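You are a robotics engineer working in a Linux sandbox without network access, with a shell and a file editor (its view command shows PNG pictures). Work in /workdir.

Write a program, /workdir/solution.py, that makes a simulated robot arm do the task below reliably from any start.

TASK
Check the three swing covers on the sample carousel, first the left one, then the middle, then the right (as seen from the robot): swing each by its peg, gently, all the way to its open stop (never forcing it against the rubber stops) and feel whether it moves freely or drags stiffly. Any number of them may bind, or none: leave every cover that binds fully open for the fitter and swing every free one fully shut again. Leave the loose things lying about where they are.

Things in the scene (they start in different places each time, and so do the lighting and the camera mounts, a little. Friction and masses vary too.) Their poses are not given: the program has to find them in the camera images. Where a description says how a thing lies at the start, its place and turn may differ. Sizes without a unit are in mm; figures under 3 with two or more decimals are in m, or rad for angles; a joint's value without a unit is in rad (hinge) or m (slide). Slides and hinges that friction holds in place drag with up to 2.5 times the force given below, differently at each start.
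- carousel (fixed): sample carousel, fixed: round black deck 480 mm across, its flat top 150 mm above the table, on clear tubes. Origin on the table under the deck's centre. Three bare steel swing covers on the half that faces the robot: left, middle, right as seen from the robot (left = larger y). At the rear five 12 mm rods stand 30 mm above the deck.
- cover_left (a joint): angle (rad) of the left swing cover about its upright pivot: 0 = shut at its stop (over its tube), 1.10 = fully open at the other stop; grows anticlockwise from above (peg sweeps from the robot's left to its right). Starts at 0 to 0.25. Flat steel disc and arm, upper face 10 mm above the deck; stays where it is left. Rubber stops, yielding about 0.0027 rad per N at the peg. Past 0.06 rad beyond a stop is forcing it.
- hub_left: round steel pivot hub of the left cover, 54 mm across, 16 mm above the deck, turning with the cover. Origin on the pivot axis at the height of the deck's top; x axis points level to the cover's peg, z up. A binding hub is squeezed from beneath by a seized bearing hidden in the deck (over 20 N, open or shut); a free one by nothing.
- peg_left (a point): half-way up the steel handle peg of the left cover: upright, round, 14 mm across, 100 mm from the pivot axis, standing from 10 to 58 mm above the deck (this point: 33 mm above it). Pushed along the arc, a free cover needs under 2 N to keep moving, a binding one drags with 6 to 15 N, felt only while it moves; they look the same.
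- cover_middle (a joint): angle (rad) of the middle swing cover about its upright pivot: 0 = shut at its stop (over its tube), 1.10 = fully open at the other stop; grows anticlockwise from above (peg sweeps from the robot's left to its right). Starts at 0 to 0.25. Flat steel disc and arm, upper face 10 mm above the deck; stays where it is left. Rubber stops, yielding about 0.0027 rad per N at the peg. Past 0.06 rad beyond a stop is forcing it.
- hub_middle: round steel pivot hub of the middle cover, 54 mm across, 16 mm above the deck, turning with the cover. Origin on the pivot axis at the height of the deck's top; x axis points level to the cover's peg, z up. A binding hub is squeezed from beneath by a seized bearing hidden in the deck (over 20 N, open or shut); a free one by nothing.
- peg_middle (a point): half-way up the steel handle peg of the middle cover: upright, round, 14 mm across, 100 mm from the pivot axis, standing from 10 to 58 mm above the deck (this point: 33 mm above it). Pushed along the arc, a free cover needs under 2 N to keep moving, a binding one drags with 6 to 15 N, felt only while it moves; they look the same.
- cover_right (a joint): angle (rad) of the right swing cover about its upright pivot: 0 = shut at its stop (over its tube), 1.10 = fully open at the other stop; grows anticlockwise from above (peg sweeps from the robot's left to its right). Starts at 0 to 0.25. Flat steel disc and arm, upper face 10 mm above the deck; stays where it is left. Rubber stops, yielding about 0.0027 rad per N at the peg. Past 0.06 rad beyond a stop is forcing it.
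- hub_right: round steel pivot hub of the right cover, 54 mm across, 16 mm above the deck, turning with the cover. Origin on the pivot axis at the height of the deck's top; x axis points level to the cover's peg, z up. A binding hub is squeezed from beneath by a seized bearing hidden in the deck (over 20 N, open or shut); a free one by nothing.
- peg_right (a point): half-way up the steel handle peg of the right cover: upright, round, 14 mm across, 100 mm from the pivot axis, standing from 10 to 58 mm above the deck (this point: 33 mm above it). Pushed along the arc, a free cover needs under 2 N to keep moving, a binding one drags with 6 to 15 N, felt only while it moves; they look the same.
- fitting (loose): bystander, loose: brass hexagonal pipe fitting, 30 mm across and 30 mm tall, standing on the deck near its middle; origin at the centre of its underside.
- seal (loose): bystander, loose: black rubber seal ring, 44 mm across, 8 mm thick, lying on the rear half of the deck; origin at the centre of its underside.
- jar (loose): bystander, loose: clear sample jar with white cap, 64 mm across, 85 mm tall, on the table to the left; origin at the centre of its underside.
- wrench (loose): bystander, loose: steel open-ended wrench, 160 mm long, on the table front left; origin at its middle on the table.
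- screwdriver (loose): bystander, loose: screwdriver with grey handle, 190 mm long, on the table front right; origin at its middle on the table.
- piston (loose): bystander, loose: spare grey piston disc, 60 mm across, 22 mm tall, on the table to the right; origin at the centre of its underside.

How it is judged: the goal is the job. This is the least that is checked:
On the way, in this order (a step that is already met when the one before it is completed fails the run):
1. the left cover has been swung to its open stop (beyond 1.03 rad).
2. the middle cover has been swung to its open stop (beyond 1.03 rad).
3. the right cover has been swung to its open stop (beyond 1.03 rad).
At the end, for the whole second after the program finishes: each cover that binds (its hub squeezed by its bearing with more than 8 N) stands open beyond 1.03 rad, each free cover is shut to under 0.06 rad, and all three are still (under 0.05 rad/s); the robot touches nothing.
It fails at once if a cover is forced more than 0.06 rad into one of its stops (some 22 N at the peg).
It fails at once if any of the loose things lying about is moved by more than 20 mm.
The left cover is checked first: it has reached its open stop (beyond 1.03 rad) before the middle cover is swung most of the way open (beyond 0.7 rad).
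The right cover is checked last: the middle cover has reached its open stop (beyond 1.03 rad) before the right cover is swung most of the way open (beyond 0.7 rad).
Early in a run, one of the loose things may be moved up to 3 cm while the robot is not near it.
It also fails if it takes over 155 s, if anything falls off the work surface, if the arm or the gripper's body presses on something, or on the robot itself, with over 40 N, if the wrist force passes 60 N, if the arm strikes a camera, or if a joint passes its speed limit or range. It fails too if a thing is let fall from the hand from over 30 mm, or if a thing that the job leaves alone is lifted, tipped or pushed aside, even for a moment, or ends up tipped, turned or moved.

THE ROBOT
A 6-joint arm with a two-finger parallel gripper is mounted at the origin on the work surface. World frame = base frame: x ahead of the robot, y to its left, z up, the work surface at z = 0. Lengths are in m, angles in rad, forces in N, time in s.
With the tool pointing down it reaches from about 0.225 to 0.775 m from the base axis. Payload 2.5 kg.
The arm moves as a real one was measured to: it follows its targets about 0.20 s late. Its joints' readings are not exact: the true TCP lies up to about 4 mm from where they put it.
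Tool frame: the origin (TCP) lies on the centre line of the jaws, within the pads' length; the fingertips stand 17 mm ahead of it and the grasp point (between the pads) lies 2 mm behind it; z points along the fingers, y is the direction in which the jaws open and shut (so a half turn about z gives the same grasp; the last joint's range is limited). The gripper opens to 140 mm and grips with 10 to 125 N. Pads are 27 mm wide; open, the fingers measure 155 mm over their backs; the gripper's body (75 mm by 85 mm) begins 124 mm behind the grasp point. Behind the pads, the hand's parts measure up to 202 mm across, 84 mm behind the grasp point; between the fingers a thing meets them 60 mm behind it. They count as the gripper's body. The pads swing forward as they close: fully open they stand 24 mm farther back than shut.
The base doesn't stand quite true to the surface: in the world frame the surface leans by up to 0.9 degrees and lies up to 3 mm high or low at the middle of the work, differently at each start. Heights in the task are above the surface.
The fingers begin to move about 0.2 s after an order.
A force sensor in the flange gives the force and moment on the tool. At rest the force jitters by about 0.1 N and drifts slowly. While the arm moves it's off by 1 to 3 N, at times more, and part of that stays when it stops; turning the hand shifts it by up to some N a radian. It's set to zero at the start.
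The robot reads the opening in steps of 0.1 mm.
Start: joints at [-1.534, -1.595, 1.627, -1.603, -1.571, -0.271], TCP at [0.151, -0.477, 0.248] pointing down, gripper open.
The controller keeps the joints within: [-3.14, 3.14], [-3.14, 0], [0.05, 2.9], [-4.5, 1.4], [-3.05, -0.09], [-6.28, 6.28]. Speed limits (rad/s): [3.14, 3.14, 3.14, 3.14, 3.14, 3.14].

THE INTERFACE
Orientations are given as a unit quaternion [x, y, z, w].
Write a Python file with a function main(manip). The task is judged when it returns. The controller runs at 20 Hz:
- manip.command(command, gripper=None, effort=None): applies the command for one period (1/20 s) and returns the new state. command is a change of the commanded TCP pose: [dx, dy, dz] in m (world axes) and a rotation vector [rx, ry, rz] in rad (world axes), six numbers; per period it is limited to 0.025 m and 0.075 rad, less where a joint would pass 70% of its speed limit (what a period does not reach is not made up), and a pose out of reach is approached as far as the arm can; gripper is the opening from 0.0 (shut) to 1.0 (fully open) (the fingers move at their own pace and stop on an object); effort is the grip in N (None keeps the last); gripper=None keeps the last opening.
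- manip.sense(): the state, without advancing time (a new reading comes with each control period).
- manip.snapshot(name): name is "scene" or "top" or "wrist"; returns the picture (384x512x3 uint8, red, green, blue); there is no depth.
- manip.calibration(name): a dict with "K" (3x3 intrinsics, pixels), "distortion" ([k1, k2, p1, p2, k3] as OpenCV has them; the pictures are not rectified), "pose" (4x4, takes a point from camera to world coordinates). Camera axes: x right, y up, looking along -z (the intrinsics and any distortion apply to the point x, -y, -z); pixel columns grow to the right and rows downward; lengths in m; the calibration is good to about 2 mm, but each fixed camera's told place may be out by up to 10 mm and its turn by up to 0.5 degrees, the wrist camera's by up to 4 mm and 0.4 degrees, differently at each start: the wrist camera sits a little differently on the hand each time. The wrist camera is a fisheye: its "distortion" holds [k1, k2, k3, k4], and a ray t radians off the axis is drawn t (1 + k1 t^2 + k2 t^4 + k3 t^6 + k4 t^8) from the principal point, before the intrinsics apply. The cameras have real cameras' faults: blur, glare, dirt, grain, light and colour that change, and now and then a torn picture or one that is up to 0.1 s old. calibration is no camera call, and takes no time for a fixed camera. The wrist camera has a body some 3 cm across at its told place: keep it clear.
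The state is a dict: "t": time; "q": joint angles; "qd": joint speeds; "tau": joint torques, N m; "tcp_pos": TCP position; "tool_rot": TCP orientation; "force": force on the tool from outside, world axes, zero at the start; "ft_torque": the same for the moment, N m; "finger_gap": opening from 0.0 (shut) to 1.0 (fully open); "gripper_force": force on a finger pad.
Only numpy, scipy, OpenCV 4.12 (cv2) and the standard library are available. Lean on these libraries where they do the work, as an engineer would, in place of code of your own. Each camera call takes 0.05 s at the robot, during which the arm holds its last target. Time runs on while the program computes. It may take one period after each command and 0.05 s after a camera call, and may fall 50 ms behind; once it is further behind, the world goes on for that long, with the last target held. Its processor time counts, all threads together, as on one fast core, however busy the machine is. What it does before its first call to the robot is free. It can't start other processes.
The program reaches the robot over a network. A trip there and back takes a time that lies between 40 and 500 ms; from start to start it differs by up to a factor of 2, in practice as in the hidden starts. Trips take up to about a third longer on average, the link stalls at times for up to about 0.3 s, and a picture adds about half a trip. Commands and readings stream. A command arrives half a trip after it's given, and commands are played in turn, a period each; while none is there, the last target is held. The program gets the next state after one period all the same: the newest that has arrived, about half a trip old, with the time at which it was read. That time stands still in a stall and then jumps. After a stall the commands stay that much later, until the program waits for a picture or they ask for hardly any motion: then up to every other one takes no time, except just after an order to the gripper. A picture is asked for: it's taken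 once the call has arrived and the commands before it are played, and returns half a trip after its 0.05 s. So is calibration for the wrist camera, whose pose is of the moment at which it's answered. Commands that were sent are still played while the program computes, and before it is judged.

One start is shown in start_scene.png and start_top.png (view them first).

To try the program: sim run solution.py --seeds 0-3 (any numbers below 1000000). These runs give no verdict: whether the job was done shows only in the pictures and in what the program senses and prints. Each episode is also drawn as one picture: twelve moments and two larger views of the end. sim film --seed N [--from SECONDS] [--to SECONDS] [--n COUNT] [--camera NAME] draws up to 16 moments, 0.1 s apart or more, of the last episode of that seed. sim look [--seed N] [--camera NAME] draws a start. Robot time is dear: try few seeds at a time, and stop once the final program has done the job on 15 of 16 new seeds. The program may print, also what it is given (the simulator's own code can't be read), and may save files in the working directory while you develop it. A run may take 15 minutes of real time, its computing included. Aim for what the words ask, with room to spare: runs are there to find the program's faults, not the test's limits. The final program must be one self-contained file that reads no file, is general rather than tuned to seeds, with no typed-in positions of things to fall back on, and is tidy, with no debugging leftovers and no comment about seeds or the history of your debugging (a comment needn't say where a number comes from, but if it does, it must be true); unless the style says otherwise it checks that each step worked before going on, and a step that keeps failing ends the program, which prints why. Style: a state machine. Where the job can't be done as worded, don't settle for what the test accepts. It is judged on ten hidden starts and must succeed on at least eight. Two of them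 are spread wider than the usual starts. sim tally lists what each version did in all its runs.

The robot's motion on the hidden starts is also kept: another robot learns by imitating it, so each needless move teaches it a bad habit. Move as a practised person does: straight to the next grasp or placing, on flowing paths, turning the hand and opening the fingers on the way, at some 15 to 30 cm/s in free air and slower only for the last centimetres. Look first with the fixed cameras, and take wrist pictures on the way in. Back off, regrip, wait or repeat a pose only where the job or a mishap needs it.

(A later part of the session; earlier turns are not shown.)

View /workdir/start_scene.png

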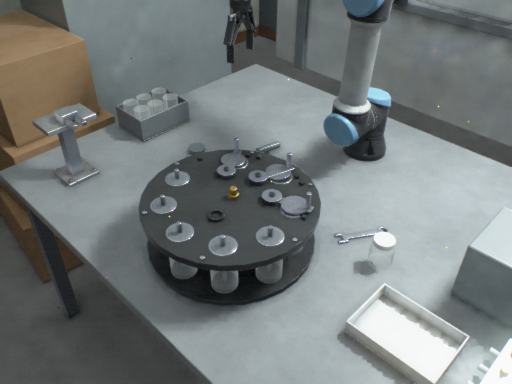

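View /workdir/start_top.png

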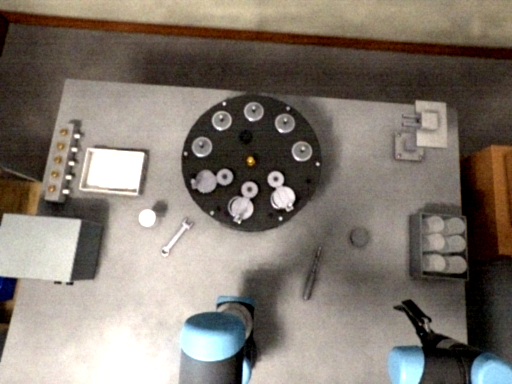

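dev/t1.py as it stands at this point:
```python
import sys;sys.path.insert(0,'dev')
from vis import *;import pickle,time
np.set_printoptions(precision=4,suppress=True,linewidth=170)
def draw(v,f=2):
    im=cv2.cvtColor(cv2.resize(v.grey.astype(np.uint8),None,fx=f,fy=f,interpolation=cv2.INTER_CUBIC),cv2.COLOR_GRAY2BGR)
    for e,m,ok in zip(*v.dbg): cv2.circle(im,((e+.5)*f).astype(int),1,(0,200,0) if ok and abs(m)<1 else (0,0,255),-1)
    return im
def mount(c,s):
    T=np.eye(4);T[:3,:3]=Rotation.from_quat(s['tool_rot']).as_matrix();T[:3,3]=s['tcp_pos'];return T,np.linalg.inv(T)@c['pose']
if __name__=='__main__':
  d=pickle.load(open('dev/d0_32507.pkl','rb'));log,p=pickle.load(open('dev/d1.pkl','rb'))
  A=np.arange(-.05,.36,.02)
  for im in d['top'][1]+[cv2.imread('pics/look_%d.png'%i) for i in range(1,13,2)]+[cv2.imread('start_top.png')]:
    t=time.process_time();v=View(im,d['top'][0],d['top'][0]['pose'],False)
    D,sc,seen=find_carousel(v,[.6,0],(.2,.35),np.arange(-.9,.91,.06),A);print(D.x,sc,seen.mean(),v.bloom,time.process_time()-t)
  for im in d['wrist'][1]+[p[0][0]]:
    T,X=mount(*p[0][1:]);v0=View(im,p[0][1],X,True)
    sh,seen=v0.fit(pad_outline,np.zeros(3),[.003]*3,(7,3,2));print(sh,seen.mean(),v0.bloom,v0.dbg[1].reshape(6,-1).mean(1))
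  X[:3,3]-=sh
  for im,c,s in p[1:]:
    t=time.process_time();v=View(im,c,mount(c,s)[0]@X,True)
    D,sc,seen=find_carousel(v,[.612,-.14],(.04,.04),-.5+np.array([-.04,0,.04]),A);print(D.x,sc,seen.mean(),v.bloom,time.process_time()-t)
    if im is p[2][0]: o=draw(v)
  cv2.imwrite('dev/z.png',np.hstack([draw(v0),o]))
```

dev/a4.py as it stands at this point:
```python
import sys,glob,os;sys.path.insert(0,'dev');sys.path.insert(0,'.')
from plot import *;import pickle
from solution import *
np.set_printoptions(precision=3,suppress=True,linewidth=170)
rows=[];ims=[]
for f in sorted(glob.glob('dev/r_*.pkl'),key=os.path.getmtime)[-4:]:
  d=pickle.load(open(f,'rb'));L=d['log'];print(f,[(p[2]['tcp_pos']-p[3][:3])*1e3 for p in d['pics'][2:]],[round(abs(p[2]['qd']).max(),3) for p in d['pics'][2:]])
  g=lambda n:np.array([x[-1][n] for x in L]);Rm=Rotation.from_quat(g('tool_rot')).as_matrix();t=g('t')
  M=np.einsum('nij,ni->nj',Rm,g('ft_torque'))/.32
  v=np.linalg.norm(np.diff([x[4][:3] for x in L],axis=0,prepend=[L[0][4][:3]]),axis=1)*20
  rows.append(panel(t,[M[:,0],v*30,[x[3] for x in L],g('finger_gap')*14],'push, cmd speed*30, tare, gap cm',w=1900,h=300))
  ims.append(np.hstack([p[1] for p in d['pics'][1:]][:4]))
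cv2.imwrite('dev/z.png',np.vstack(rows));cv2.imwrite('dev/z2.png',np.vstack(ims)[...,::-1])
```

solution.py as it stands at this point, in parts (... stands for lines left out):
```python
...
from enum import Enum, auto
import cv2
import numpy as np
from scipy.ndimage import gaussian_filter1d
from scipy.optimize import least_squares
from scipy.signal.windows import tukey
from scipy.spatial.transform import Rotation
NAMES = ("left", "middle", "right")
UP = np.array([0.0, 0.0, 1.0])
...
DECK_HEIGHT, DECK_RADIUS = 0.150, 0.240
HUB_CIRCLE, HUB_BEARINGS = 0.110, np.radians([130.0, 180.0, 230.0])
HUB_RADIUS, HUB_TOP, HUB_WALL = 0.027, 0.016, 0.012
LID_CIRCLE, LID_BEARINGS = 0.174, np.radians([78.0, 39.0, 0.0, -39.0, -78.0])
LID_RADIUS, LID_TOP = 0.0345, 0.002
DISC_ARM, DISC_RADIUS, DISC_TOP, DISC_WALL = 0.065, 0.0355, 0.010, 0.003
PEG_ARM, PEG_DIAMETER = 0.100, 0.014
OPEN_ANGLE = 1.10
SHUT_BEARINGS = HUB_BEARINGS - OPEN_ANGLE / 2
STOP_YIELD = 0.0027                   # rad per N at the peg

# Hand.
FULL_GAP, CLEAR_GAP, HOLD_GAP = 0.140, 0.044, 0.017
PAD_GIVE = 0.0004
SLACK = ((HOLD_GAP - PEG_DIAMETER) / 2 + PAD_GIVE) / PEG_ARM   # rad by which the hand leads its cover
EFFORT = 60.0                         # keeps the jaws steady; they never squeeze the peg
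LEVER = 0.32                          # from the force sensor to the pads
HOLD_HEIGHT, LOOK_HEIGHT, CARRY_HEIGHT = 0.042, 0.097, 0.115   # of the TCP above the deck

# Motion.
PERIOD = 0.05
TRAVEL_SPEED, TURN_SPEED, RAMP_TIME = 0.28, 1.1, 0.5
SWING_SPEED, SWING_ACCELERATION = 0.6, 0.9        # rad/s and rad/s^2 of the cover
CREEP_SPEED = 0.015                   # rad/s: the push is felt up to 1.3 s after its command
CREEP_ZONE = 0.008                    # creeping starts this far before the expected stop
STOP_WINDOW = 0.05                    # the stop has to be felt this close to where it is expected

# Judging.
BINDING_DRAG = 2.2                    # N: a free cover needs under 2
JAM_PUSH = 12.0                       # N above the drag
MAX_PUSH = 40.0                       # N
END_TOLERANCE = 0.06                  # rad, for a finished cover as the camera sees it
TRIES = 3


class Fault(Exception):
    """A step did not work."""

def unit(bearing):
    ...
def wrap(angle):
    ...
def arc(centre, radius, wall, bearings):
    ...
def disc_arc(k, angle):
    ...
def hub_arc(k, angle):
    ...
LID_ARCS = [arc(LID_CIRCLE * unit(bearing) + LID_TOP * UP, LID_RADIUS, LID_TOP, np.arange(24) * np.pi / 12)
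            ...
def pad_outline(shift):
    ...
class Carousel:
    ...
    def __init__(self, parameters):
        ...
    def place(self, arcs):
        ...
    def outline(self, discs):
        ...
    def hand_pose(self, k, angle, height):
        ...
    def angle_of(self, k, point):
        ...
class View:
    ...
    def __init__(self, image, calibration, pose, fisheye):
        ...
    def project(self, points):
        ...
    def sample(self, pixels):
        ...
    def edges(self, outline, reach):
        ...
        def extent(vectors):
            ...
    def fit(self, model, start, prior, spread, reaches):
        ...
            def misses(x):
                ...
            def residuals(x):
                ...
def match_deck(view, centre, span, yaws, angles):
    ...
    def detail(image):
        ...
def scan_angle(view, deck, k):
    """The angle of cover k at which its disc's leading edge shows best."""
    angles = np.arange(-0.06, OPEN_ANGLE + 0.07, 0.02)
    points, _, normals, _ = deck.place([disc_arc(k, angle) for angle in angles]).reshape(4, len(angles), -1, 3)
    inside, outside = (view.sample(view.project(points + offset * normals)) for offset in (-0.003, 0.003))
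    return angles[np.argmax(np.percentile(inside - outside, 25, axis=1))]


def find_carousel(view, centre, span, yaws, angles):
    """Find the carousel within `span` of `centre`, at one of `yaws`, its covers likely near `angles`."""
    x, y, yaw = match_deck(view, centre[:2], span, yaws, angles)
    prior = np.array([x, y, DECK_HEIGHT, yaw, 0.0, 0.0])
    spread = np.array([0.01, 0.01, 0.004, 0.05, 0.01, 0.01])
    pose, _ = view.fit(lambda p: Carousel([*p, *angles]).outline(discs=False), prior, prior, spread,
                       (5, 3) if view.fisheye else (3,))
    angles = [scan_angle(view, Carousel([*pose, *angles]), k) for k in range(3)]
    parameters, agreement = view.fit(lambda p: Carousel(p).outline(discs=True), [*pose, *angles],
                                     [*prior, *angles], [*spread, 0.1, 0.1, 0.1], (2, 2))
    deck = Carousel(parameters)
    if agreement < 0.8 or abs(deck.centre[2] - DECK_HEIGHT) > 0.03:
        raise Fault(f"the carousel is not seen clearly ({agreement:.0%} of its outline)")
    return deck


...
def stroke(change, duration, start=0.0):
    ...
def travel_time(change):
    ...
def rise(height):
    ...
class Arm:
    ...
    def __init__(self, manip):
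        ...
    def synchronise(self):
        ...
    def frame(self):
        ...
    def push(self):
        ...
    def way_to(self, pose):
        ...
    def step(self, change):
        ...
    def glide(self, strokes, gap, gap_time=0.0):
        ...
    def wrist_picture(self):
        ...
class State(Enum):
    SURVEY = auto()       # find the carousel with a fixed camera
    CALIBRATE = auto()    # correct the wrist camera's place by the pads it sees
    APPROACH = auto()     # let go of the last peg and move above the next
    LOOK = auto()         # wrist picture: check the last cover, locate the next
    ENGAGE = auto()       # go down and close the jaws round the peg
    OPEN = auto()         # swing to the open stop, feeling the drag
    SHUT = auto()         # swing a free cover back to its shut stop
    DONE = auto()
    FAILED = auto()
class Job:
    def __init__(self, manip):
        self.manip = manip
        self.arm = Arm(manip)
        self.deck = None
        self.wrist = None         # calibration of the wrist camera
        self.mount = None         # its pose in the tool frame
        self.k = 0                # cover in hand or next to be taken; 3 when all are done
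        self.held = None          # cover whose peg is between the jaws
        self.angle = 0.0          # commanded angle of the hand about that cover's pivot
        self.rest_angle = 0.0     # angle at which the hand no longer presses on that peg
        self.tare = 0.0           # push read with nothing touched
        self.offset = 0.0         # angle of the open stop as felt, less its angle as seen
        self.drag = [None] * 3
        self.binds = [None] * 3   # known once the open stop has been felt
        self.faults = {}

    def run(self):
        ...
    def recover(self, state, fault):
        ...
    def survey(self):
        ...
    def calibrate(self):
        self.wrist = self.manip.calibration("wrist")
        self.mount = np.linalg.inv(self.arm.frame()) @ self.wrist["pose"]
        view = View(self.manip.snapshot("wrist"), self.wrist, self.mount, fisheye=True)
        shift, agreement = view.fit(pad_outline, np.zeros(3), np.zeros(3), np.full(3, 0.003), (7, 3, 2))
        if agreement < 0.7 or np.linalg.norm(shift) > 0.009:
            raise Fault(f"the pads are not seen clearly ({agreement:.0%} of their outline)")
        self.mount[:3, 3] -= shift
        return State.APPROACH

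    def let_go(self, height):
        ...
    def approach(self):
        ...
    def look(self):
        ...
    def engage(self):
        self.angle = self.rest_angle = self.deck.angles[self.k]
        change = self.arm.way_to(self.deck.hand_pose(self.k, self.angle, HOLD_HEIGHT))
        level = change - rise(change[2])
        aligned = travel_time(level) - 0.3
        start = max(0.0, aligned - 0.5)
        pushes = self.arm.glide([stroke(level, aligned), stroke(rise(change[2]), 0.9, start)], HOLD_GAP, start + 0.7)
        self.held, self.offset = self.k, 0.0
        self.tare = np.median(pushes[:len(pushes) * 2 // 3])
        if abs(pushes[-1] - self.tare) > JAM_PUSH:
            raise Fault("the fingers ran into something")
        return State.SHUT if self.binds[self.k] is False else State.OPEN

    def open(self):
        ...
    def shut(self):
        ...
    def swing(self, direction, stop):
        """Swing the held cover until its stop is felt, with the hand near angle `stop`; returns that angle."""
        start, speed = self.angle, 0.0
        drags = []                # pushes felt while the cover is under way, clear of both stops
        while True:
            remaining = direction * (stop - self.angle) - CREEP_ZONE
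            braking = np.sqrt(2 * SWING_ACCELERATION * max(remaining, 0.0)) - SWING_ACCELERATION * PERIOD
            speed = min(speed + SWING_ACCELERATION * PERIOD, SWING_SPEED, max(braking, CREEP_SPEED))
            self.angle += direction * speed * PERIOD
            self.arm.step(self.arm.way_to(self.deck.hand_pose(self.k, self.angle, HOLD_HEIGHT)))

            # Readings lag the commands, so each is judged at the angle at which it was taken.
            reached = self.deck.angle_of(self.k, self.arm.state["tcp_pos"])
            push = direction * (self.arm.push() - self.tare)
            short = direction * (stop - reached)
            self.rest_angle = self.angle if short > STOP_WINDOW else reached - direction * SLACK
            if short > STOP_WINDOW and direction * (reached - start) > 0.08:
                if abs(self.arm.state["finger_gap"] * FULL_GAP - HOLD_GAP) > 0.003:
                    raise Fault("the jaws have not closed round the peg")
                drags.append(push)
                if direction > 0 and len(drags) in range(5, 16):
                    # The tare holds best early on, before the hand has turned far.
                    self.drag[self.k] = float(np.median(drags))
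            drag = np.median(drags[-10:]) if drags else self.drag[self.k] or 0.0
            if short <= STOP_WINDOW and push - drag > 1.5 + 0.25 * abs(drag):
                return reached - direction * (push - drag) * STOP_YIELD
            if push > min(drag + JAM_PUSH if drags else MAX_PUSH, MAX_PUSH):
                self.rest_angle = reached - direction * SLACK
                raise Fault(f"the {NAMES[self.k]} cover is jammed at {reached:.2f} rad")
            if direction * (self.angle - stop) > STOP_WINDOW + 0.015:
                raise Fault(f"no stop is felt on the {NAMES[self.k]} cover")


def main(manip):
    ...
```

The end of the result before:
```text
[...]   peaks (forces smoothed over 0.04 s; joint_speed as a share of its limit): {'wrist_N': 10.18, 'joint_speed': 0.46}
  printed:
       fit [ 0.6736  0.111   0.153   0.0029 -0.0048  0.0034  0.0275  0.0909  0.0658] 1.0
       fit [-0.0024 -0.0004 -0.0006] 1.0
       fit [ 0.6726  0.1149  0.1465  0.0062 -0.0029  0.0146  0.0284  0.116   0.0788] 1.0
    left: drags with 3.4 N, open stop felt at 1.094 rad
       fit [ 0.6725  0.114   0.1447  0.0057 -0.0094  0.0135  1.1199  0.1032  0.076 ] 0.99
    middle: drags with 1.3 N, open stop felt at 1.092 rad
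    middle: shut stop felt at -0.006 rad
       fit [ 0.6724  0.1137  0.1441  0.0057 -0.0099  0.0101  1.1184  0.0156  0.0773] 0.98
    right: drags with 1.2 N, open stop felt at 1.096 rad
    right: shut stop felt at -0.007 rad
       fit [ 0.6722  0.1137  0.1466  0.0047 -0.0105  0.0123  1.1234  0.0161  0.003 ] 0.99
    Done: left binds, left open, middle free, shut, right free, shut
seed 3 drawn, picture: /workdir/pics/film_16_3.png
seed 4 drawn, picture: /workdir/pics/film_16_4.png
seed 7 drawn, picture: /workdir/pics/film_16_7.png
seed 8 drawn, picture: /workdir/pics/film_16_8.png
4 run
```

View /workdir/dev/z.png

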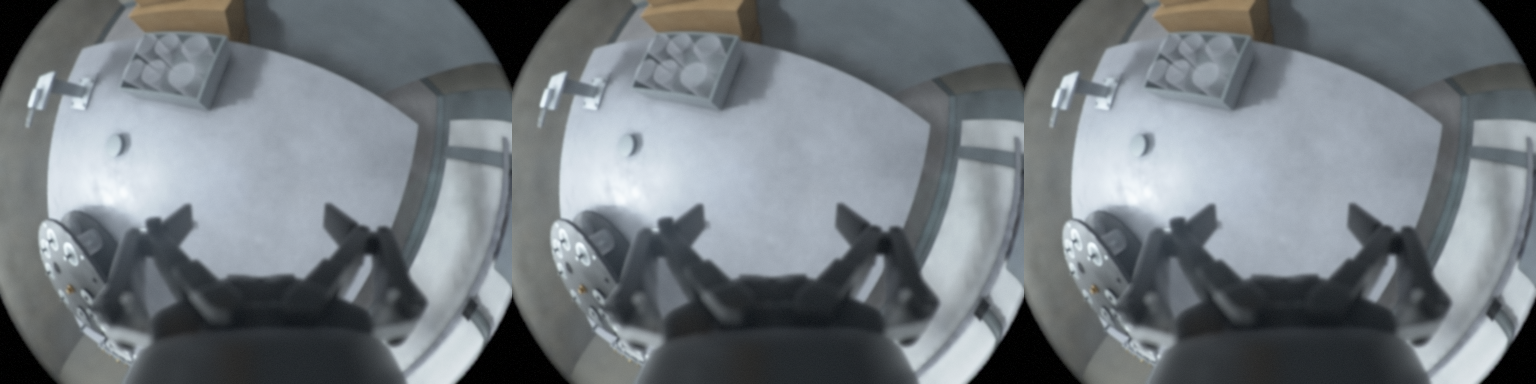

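```bash
cd /workdir; for s in $(seq 100 139); do p=$(sim look --seed $s --camera top | sed 's/picture: //'); cp $p dev/top_$s.png; done; for s in $(seq 100 111); do p=$(sim look --seed $s --camera scene | sed 's/picture: //'); cp $p dev/scene_$s.png; done
cat > dev/t2.py <<'E'
import sys,glob,os,pickle;sys.path.insert(0,'.')
from solution import *
np.set_printoptions(precision=3,suppress=True,linewidth=170)
f0=View.fit;last=[0]
def fit(s,*a):
    o=f0(s,*a);last[0]=o[1];return o
View.fit=fit
d=pickle.load(open('dev/d0_32507.pkl','rb'))
for cam in('top','scene'):
  out=[]
  for f in sorted(glob.glob('dev/%s_*.png'%cam)):
    c=d[cam][0]
    try: D=find_carousel(View(cv2.imread(f),c,c['pose'],False),(.6,0),(.25,.45),np.arange(-1.02,1.03,.06),np.full(3,.12));out.append([*D.centre,D.yaw,*D.angles,last[0]])
    except Fault as e: print(f,e)
  print(cam,len(out),'\n',np.min(out,0),'\n',np.max(out,0))
rng=np.random.default_rng(0);W=[]
for f in sorted(glob.glob('dev/r_*.pkl'),key=os.path.getmtime):
  d=pickle.load(open(f,'rb'))
  for i,(n,im,s,pose,(c,yaw,an)) in enumerate(d['pics'][2:]):
    T=np.eye(4);T[:3,:3]=Rotation.from_quat(s['tool_rot']).as_matrix();T[:3,3]=s['tcp_pos']
    v=View(im,d['cal']['wrist'],T@d['mount'],True);o=[];ag=[]
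    for j in range(5):
      try:
        D=find_carousel(v,c+rng.uniform(-.02,.02,3),(.04,.04),yaw+rng.uniform(-.03,.03)+np.array([-.04,0,.04]),an+rng.uniform(-.04,.04,3));k=min(i,2)
        o.append(np.r_[D.hand_pose(k,D.angles[k],.04)[:3],D.hand_pose(k,1.1,.04)[:2]]);ag.append(last[0])
      except Fault as e: print(e)
    print(f,i,np.ptp(o,axis=0)*1e3,round(min(ag),2))
    e,a,fo,vi=v.edges(D.outline(True),2);px=v.project(D.outline(True)[0]);m=np.sum((e-px)*a,1);m-=np.median(m[fo])
    z=cv2.resize(im[...,::-1],None,fx=2.4,fy=2.4,interpolation=cv2.INTER_CUBIC)
    for p,ok in zip(px[vi],(fo&(abs(m)<1))[vi]):cv2.circle(z,((p+.5)*2.4).astype(int),1 if ok else 2,(0,200,0) if ok else (0,0,255),-1)
    W.append((min(ag),z[:540,220:980]))
W.sort(key=lambda w:w[0]);cv2.imwrite('dev/z.png',np.vstack([np.hstack([w[1] for w in W[i:i+2]]) for i in(0,2)]))
E
python3 dev/t2.py
```

View /workdir/dev/z.png

```text
top 40 
 [ 0.615 -0.169  0.122 -0.454  0.011  0.01   0.001  0.924] 
 [0.728 0.11  0.171 0.612 0.257 0.247 0.252 1.   ]
scene 12 
 [ 0.599 -0.093  0.134 -0.352  0.012  0.007  0.001  0.945] 
 [0.711 0.117 0.166 0.108 0.248 0.214 0.218 0.987]
dev/r_314677.pkl 0 [0.116 0.163 0.357 0.086 0.21 ] 0.95
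dev/r_314677.pkl 1 [0.054 0.038 0.256 0.037 0.083] 0.97
dev/r_314677.pkl 2 [0.144 0.23  0.521 0.137 0.026] 0.97
dev/r_314677.pkl 3 [0.055 0.03  0.376 0.042 0.016] 0.94
dev/r_353253.pkl 0 [0.268 0.031 0.257 0.052 0.046] 1.0
dev/r_353253.pkl 1 [0.094 0.119 0.328 0.024 0.043] 0.99
dev/r_353253.pkl 2 [0.098 0.246 0.27  0.086 0.03 ] 1.0
dev/r_353253.pkl 3 [0.069 0.028 0.148 0.055 0.108] 0.99
dev/r_353253.pkl 4 [0.051 0.112 0.287 0.042 0.055] 0.98
dev/r_310828.pkl 0 [0.109 0.091 0.157 0.071 0.119] 0.97
dev/r_310828.pkl 1 [0.045 0.139 0.132 0.054 0.152] 0.91
dev/r_310828.pkl 2 [0.05  0.079 0.118 0.094 0.083] 0.91
dev/r_310828.pkl 3 [0.113 0.15  0.151 0.226 0.183] 0.91
dev/r_289290.pkl 0 [0.107 0.105 0.283 0.075 0.069] 0.96
dev/r_289290.pkl 1 [0.11  0.053 0.662 0.075 0.073] 0.89
dev/r_289290.pkl 2 [0.05  0.09  0.258 0.086 0.195] 0.92
dev/r_289290.pkl 3 [0.084 0.098 0.207 0.07  0.109] 0.92
dev/r_315383.pkl 0 [0.093 0.079 0.232 0.051 0.086] 0.99
dev/r_315383.pkl 1 [0.05  0.063 0.087 0.046 0.017] 0.98
dev/r_315383.pkl 2 [0.019 0.075 0.266 0.064 0.144] 0.98
dev/r_315383.pkl 3 [0.058 0.066 0.229 0.063 0.073] 0.98
dev/r_342854.pkl 0 [0.253 0.047 0.128 0.031 0.04 ] 1.0
dev/r_342854.pkl 1 [0.032 0.073 0.181 0.025 0.051] 0.99
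dev/r_342854.pkl 2 [0.103 0.109 0.4   0.105 0.027] 0.97
dev/r_342854.pkl 3 [0.055 0.092 0.38  0.031 0.061] 0.99
```

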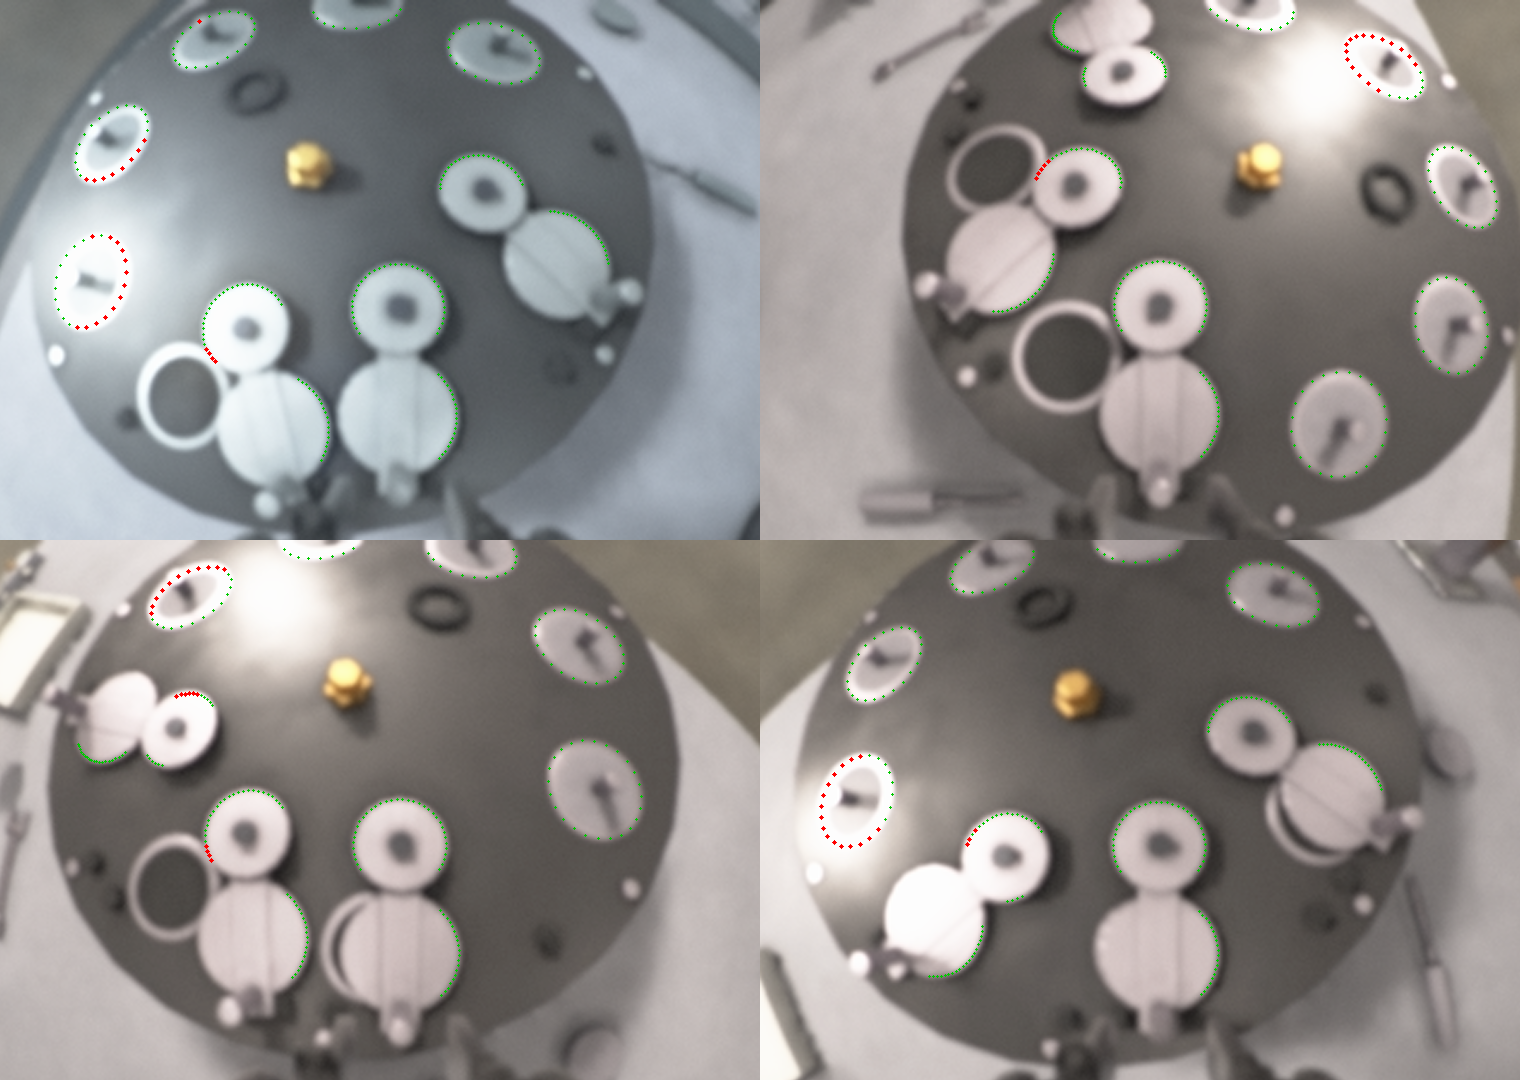

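```bash
cd /workdir; python3 - <<'E'
s=open('solution.py').read()
def rep(a,b):
    global s
    assert s.count(a)==1,a
    s=s.replace(a,b)
rep("shows best.\"\"\"","shows best; in glare, the expected one.\"\"\"")
rep("    return angles[np.argmax(np.percentile(inside - outside, 25, axis=1))]",
    "    contrast = np.percentile(inside - outside, 25, axis=1)\n    return angles[np.argmax(contrast - 40 * np.minimum(np.abs(angles - deck.angles[k]), 0.25))]")
rep("agreement < 0.8 or","agreement < 0.7 or")
rep("agreement < 0.7 or np.linalg","agreement < 0.6 or np.linalg")
rep("END_TOLERANCE = 0.06                  # rad, for a finished cover as the camera sees it","END_TOLERANCE = 0.10                  # rad, for the camera's check of a cover whose stop was felt")
rep("            if push > min(drag + JAM_PUSH if drags else MAX_PUSH, MAX_PUSH):","            if push > MAX_PUSH or (drags and push > drag + JAM_PUSH):")
rep("abs(pushes[-1] - self.tare) > JAM_PUSH","abs(pushes[-1] - self.tare) > MAX_PUSH")
rep("""        if abs(pushes[-1] - self.tare) > MAX_PUSH:
            raise Fault("the fingers ran into something")
""","")
rep("""        self.tare = np.median(pushes[:len(pushes) * 2 // 3])
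""","""        self.tare = np.median(pushes[:len(pushes) * 2 // 3])
        self.lift_tare = lift
""")
rep("""        level = change - rise(change[2])
""","""        self.lift_tare = self.arm.state["force"][2]
        level = change - rise(change[2])
""")
rep("        self.lift_tare = lift\n","")
rep("""        self.offset = 0.0         # angle of""","""        self.lift_tare = 0.0      # upward force read with nothing touched
        self.offset = 0.0         # angle of""")
rep("""            self.rest_angle = self.angle if""","""            if self.arm.state["force"][2] - self.lift_tare > JAM_PUSH + abs(push):
                raise Fault("the fingers have come down on something")
            self.rest_angle = self.angle if""")
rep("""        # Readings""".replace("        #","            #"),"            # Readings")
rep("        return State.SHUT if self.binds","        # The swing checks the hold as its readings come in.\n        return State.SHUT if self.binds")
rep("LEVER = 0.32                          # from the force sensor to the pads","LEVER = 0.32                          # moment read per N of push at the pads")
open('solution.py','w').write(s)
E
python3 dev/t2.py | awk 'NR<=6 || /not seen/'; sed -n '255,500p' solution.py; sim run solution.py --seeds 200-207
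```

```text
top 40 
 [ 0.615 -0.169  0.122 -0.454  0.011  0.01   0.001  0.924] 
 [0.728 0.11  0.171 0.612 0.257 0.247 0.252 1.   ]
scene 12 
 [ 0.599 -0.093  0.134 -0.352  0.012  0.007  0.001  0.945] 
 [0.711 0.117 0.166 0.108 0.248 0.214 0.218 0.987]
    parameters, agreement = view.fit(lambda p: Carousel(p).outline(discs=True), [*pose, *angles],
                                     [*prior, *angles], [*spread, 0.1, 0.1, 0.1], (2, 2))
    deck = Carousel(parameters)
    if agreement < 0.7 or abs(deck.centre[2] - DECK_HEIGHT) > 0.03:
        raise Fault(f"the carousel is not seen clearly ({agreement:.0%} of its outline)")
    return deck


# ---------------------------------------------------------------------------------------------
# Motion

def stroke(change, duration, start=0.0):
    """Per-period steps (n, 4) of one smooth movement that begins after `start` seconds."""
    speed = tukey(round(duration / PERIOD) + 2, min(1.0, 2 * RAMP_TIME / duration))[1:-1]
    return np.outer(np.append(np.zeros(round(start / PERIOD)), speed / speed.sum()), change)


def travel_time(change):
    cruise = max(np.linalg.norm(change[:3]) / TRAVEL_SPEED, abs(change[3]) / TURN_SPEED)
    return max(cruise, 0.3) + RAMP_TIME


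def rise(height):
    return np.array([0.0, 0.0, height, 0.0])


class Arm:
    """The downward-pointing hand; `pose` is the commanded x, y, z and yaw."""

    def __init__(self, manip):
        self.manip = manip
        self.gap = FULL_GAP
        self.synchronise()

    def synchronise(self):
        """Take the commanded pose from the reading; for an arm at rest."""
        self.state = self.manip.sense()
        frame = self.frame()
        self.pose = np.append(frame[:3, 3], np.arctan2(frame[1, 0], frame[0, 0]))

    def frame(self):
        frame = np.eye(4)
        frame[:3, :3] = Rotation.from_quat(self.state["tool_rot"]).as_matrix()
        frame[:3, 3] = self.state["tcp_pos"]
        return frame

    def push(self):
        """Push of the pads in the opening direction (N), from the moment: it is far steadier than the force."""
        return np.dot(self.state["ft_torque"], self.frame()[:3, 0]) / LEVER

    def way_to(self, pose):
        change = pose - self.pose
        change[3] = wrap(change[3])
        return change

    def step(self, change):
        self.pose = self.pose + change
        self.state = self.manip.command([*change[:3], 0.0, 0.0, change[3]], gripper=self.gap / FULL_GAP, effort=EFFORT)

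    def glide(self, strokes, gap, gap_time=0.0):
        """Play overlapping strokes, ordering `gap` after `gap_time`; returns the pushes felt on the way."""
        steps = np.zeros((max(map(len, strokes)), 4))
        for part in strokes:
            steps[:len(part)] += part
        pushes = []
        for i, change in enumerate(steps):
            if i * PERIOD >= gap_time:
                self.gap = gap
            self.step(change)
            pushes.append(self.push())
        return pushes

    def wrist_picture(self):
        """Picture from the wrist once the arm has caught up with its commands."""
        for _ in range(6):
            self.step(np.zeros(4))
        image = self.manip.snapshot("wrist")
        commanded = self.pose
        self.synchronise()
        error = self.way_to(commanded)
        if np.linalg.norm(error[:3]) > 0.0015 or abs(error[3]) > 0.01:
            raise Fault("the arm is not where it was sent")
        self.pose = commanded
        return image


# ---------------------------------------------------------------------------------------------
# The job

class State(Enum):
    SURVEY = auto()       # find the carousel with a fixed camera
    CALIBRATE = auto()    # correct the wrist camera's place by the pads it sees
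    APPROACH = auto()     # let go of the last peg and move above the next
    LOOK = auto()         # wrist picture: check the last cover, locate the next
    ENGAGE = auto()       # go down and close the jaws round the peg
    OPEN = auto()         # swing to the open stop, feeling the drag
    SHUT = auto()         # swing a free cover back to its shut stop
    DONE = auto()
    FAILED = auto()


class Job:
    def __init__(self, manip):
        self.manip = manip
        self.arm = Arm(manip)
        self.deck = None
        self.wrist = None         # calibration of the wrist camera
        self.mount = None         # its pose in the tool frame
        self.k = 0                # cover in hand or next to be taken; 3 when all are done
        self.held = None          # cover whose peg is between the jaws
        self.angle = 0.0          # commanded angle of the hand about that cover's pivot
        self.rest_angle = 0.0     # angle at which the hand no longer presses on that peg
        self.tare = 0.0           # push read with nothing touched
        self.lift_tare = 0.0      # upward force read with nothing touched
        self.offset = 0.0         # angle of the open stop as felt, less its angle as seen
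        self.drag = [None] * 3
        self.binds = [None] * 3   # known once the open stop has been felt
        self.faults = {}

    def run(self):
        handlers = {State.SURVEY: self.survey, State.CALIBRATE: self.calibrate, State.APPROACH: self.approach,
                    State.LOOK: self.look, State.ENGAGE: self.engage, State.OPEN: self.open, State.SHUT: self.shut}
        state = State.SURVEY
        while state in handlers:
            try:
                state = handlers[state]()
            except Fault as fault:
                state = self.recover(state, fault)
        if state is State.DONE:
            print("Done:", ", ".join(f"{name} {'binds, left open' if binds else 'free, shut'}"
                                     for name, binds in zip(NAMES, self.binds)))

    def recover(self, state, fault):
        """Repeat a picture in place; after a fault at a peg let go and look again. Give up after TRIES."""
        count = self.faults[state, self.k] = self.faults.get((state, self.k), 0) + 1
        print(f"{state.name}: {fault} (try {count} of {TRIES})")
        if count < TRIES:
            return State.APPROACH if self.held is not None else state
        if self.held is not None:
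            self.arm.glide(self.let_go(LOOK_HEIGHT), CLEAR_GAP, gap_time=0.1)
        print(f"Giving up: {fault}")
        return State.FAILED

    def survey(self):
        camera = "scene" if self.faults.get((State.SURVEY, self.k)) == 1 else "top"
        calibration = self.manip.calibration(camera)
        view = View(self.manip.snapshot(camera), calibration, calibration["pose"], fisheye=False)
        # The search covers all that the arm can reach ahead of it.
        self.deck = find_carousel(view, (0.6, 0.0), (0.25, 0.45), np.arange(-1.02, 1.03, 0.06), np.full(3, 0.12))
        return State.CALIBRATE

    def calibrate(self):
        self.wrist = self.manip.calibration("wrist")
        self.mount = np.linalg.inv(self.arm.frame()) @ self.wrist["pose"]
        view = View(self.manip.snapshot("wrist"), self.wrist, self.mount, fisheye=True)
        shift, agreement = view.fit(pad_outline, np.zeros(3), np.zeros(3), np.full(3, 0.003), (7, 3, 2))
        if agreement < 0.6 or np.linalg.norm(shift) > 0.009:
            raise Fault(f"the pads are not seen clearly ({agreement:.0%} of their outline)")
        self.mount[:3, 3] -= shift
        return State.APPROACH

    def let_go(self, height):
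        """Strokes that ease off the held peg and lift clear of it, to `height`."""
        ease = self.arm.way_to(self.deck.hand_pose(self.held, self.rest_angle, HOLD_HEIGHT))
        self.deck.angles[self.held] = np.clip(self.rest_angle, 0.0, OPEN_ANGLE)
        self.held = None
        return [stroke(ease, 0.25), stroke(rise(height - HOLD_HEIGHT), 0.7, start=0.2)]

    def approach(self):
        if self.k in (3, self.held):
            strokes = self.let_go(LOOK_HEIGHT)
        else:
            above = self.deck.hand_pose(self.k, self.deck.angles[self.k], CARRY_HEIGHT)
            if self.held is None:
                strokes, start = [stroke(rise(max(above[2] - self.arm.pose[2], 0.0)), 0.8)], 0.0
            else:                 # set off once the fingertips are nearly above the peg
                strokes, start = self.let_go(CARRY_HEIGHT), 0.5
            change = self.arm.way_to(above) - sum(part.sum(axis=0) for part in strokes)
            duration = travel_time(change)
            # The path curves into a descent, so that a picture a little too old is not off sideways.
            strokes += [stroke(change, duration, start),
                        stroke(rise(LOOK_HEIGHT - CARRY_HEIGHT), 0.7, start + duration - 0.4)]
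        self.arm.glide(strokes, CLEAR_GAP, gap_time=0.1)
        return State.LOOK

    def look(self):
        view = View(self.arm.wrist_picture(), self.wrist, self.arm.frame() @ self.mount, fisheye=True)
        if abs(self.arm.state["finger_gap"] * FULL_GAP - CLEAR_GAP) > 0.005:
            raise Fault("the jaws have not opened")
        self.deck = find_carousel(view, self.deck.centre, (0.04, 0.04), self.deck.yaw + np.array([-0.04, 0.0, 0.04]),
                                  self.deck.angles)
        if self.k > 0:
            last = self.k - 1
            angle = self.deck.angles[last]
            if (OPEN_ANGLE - angle if self.binds[last] else angle) > END_TOLERANCE:
                self.k = last
                return self.recover(State.APPROACH, f"the {NAMES[last]} cover stands at {angle:.2f} rad")
        return State.ENGAGE if self.k < 3 else State.DONE

    def engage(self):
        self.angle = self.rest_angle = self.deck.angles[self.k]
        change = self.arm.way_to(self.deck.hand_pose(self.k, self.angle, HOLD_HEIGHT))
        self.lift_tare = self.arm.state["force"][2]
        level = change - rise(change[2])
        aligned = travel_time(level) - 0.3
        start = max(0.0, aligned - 0.5)
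        pushes = self.arm.glide([stroke(level, aligned), stroke(rise(change[2]), 0.9, start)], HOLD_GAP, start + 0.7)
        self.held, self.offset = self.k, 0.0
        self.tare = np.median(pushes[:len(pushes) * 2 // 3])
        # The swing checks the hold as its readings come in.
        return State.SHUT if self.binds[self.k] is False else State.OPEN

    def open(self):
        felt = self.swing(+1, OPEN_ANGLE + SLACK)
        self.offset = felt - (OPEN_ANGLE + SLACK)
        if self.drag[self.k] is None:
            raise Fault("the swing was too short to feel the drag")
        self.binds[self.k] = bool(self.drag[self.k] > BINDING_DRAG)
        print(f"{NAMES[self.k]}: drags with {self.drag[self.k]:.1f} N, open stop felt at {felt - SLACK:.3f} rad")
        if not self.binds[self.k]:
            return State.SHUT
        self.k += 1
        return State.APPROACH

    def shut(self):
        felt = self.swing(-1, self.offset - SLACK)
        print(f"{NAMES[self.k]}: shut stop felt at {felt + SLACK:.3f} rad")
        self.k += 1
        return State.APPROACH

    def swing(self, direction, stop):
        """Swing the held cover until its stop is felt, with the hand near angle `stop`; returns that angle."""
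        start, speed = self.angle, 0.0
        drags = []                # pushes felt while the cover is under way, clear of both stops
        while True:
            remaining = direction * (stop - self.angle) - CREEP_ZONE
            braking = np.sqrt(2 * SWING_ACCELERATION * max(remaining, 0.0)) - SWING_ACCELERATION * PERIOD
            speed = min(speed + SWING_ACCELERATION * PERIOD, SWING_SPEED, max(braking, CREEP_SPEED))
            self.angle += direction * speed * PERIOD
            self.arm.step(self.arm.way_to(self.deck.hand_pose(self.k, self.angle, HOLD_HEIGHT)))

            # Readings lag the commands, so each is judged at the angle at which it was taken.
            reached = self.deck.angle_of(self.k, self.arm.state["tcp_pos"])
            push = direction * (self.arm.push() - self.tare)
            short = direction * (stop - reached)
            if self.arm.state["force"][2] - self.lift_tare > JAM_PUSH + abs(push):
seed 200: ran (35.6 s, 0.6 s of it while the program computed)
  peaks (forces smoothed over 0.04 s; joint_speed as a share of its limit): {'wrist_N': 9.54, 'joint_speed': 0.43}
  printed:
    left: drags with 3.1 N, open stop felt at 1.098 rad
    middle: drags with 1.2 N, open stop felt at 1.093 rad
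    middle: shut stop felt at 0.004 rad
    right: drags with 3.6 N, open stop felt at 1.098 rad
    Done: left binds, left open, middle free, shut, right binds, left open
seed 201: ran (41.5 s, 0.59 s of it while the program computed)
  peaks (forces smoothed over 0.04 s; joint_speed as a share of its limit): {'wrist_N': 8.86, 'joint_speed': 0.46}
  printed:
    left: drags with 1.2 N, open stop felt at 1.092 rad
    left: shut stop felt at -0.007 rad
    middle: drags with 0.8 N, open stop felt at 1.091 rad
    middle: shut stop felt at -0.008 rad
    right: drags with 3.2 N, open stop felt at 1.102 rad
    Done: left free, shut, middle free, shut, right binds, left open
seed 202: ran (38.33 s, 0.57 s of it while the program computed)
  peaks (forces smoothed over 0.04 s; joint_speed as a share of its limit): {'wrist_N': 10.04, 'joint_speed': 0.47}
  printed:
    left: drags with 1.7 N, open stop felt at 1.090 rad
    left: shut stop felt at -0.004 rad
    middle: drags with 1.8 N, open stop felt at 1.088 rad
    middle: shut stop felt at -0.006 rad
    right: drags with 4.1 N, open stop felt at 1.100 rad
    Done: left free, shut, middle free, shut, right binds, left open
seed 203: ran (45.11 s, 0.61 s of it while the program computed)
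  peaks (forces smoothed over 0.04 s; joint_speed as a share of its limit): {'wrist_N': 6.25, 'joint_speed': 0.46}
  printed:
    left: drags with 1.2 N, open stop felt at 1.092 rad
    left: shut stop felt at -0.002 rad
    middle: drags with 1.3 N, open stop felt at 1.090 rad
    middle: shut stop felt at -0.006 rad
    right: drags with 1.2 N, open stop felt at 1.102 rad
    right: shut stop felt at 0.001 rad
    Done: left free, shut, middle free, shut, right free, shut
seed 204: ran (39.68 s, 0.59 s of it while the program computed)
  peaks (forces smoothed over 0.04 s; joint_speed as a share of its limit): {'wrist_N': 8.26, 'joint_speed': 0.46}
  printed:
    left: drags with 3.5 N, open stop felt at 1.101 rad
    middle: drags with 1.7 N, open stop felt at 1.099 rad
    middle: shut stop felt at 0.002 rad
    right: drags with 1.7 N, open stop felt at 1.098 rad
    right: shut stop felt at -0.003 rad
    Done: left binds, left open, middle free, shut, right free, shut
seed 205: ran (36.33 s, 0.57 s of it while the program computed)
  peaks (forces smoothed over 0.04 s; joint_speed as a share of its limit): {'wrist_N': 8.87, 'joint_speed': 0.24}
  printed:
    left: drags with 3.6 N, open stop felt at 1.102 rad
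    middle: drags with 3.7 N, open stop felt at 1.096 rad
    right: drags with 1.2 N, open stop felt at 1.094 rad
    right: shut stop felt at -0.007 rad
    Done: left binds, left open, middle binds, left open, right free, shut
seed 206: ran (42.48 s, 0.54 s of it while the program computed)
  peaks (forces smoothed over 0.04 s; joint_speed as a share of its limit): {'wrist_N': 9.03, 'joint_speed': 0.45}
  printed:
    left: drags with 3.6 N, open stop felt at 1.097 rad
    middle: drags with 1.0 N, open stop felt at 1.095 rad
    middle: shut stop felt at -0.002 rad
    right: drags with 1.2 N, open stop felt at 1.099 rad
    right: shut stop felt at -0.002 rad
    Done: left binds, left open, middle free, shut, right free, shut
seed 207: ran (41.05 s, 0.54 s of it while the program computed)
  peaks (forces smoothed over 0.04 s; joint_speed as a share of its limit): {'wrist_N': 9.78, 'joint_speed': 0.44}
  printed:
    left: drags with 1.2 N, open stop felt at 1.096 rad
    left: shut stop felt at 0.003 rad
    middle: drags with 1.6 N, open stop felt at 1.090 rad
    middle: shut stop felt at 0.003 rad
    right: drags with 4.5 N, open stop felt at 1.096 rad
    Done: left free, shut, middle free, shut, right binds, left open
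seed 200 drawn, picture: /workdir/pics/film_24_200.png
seed 201 drawn, picture: /workdir/pics/film_24_201.png
seed 202 drawn, picture: /workdir/pics/film_24_202.png
seed 203 drawn, picture: /workdir/pics/film_24_203.png
seed 204 drawn, picture: /workdir/pics/film_24_204.png
seed 205 drawn, picture: /workdir/pics/film_24_205.png
seed 206 drawn, picture: /workdir/pics/film_24_206.png
seed 207 drawn, picture: /workdir/pics/film_24_207.png
8 run
```

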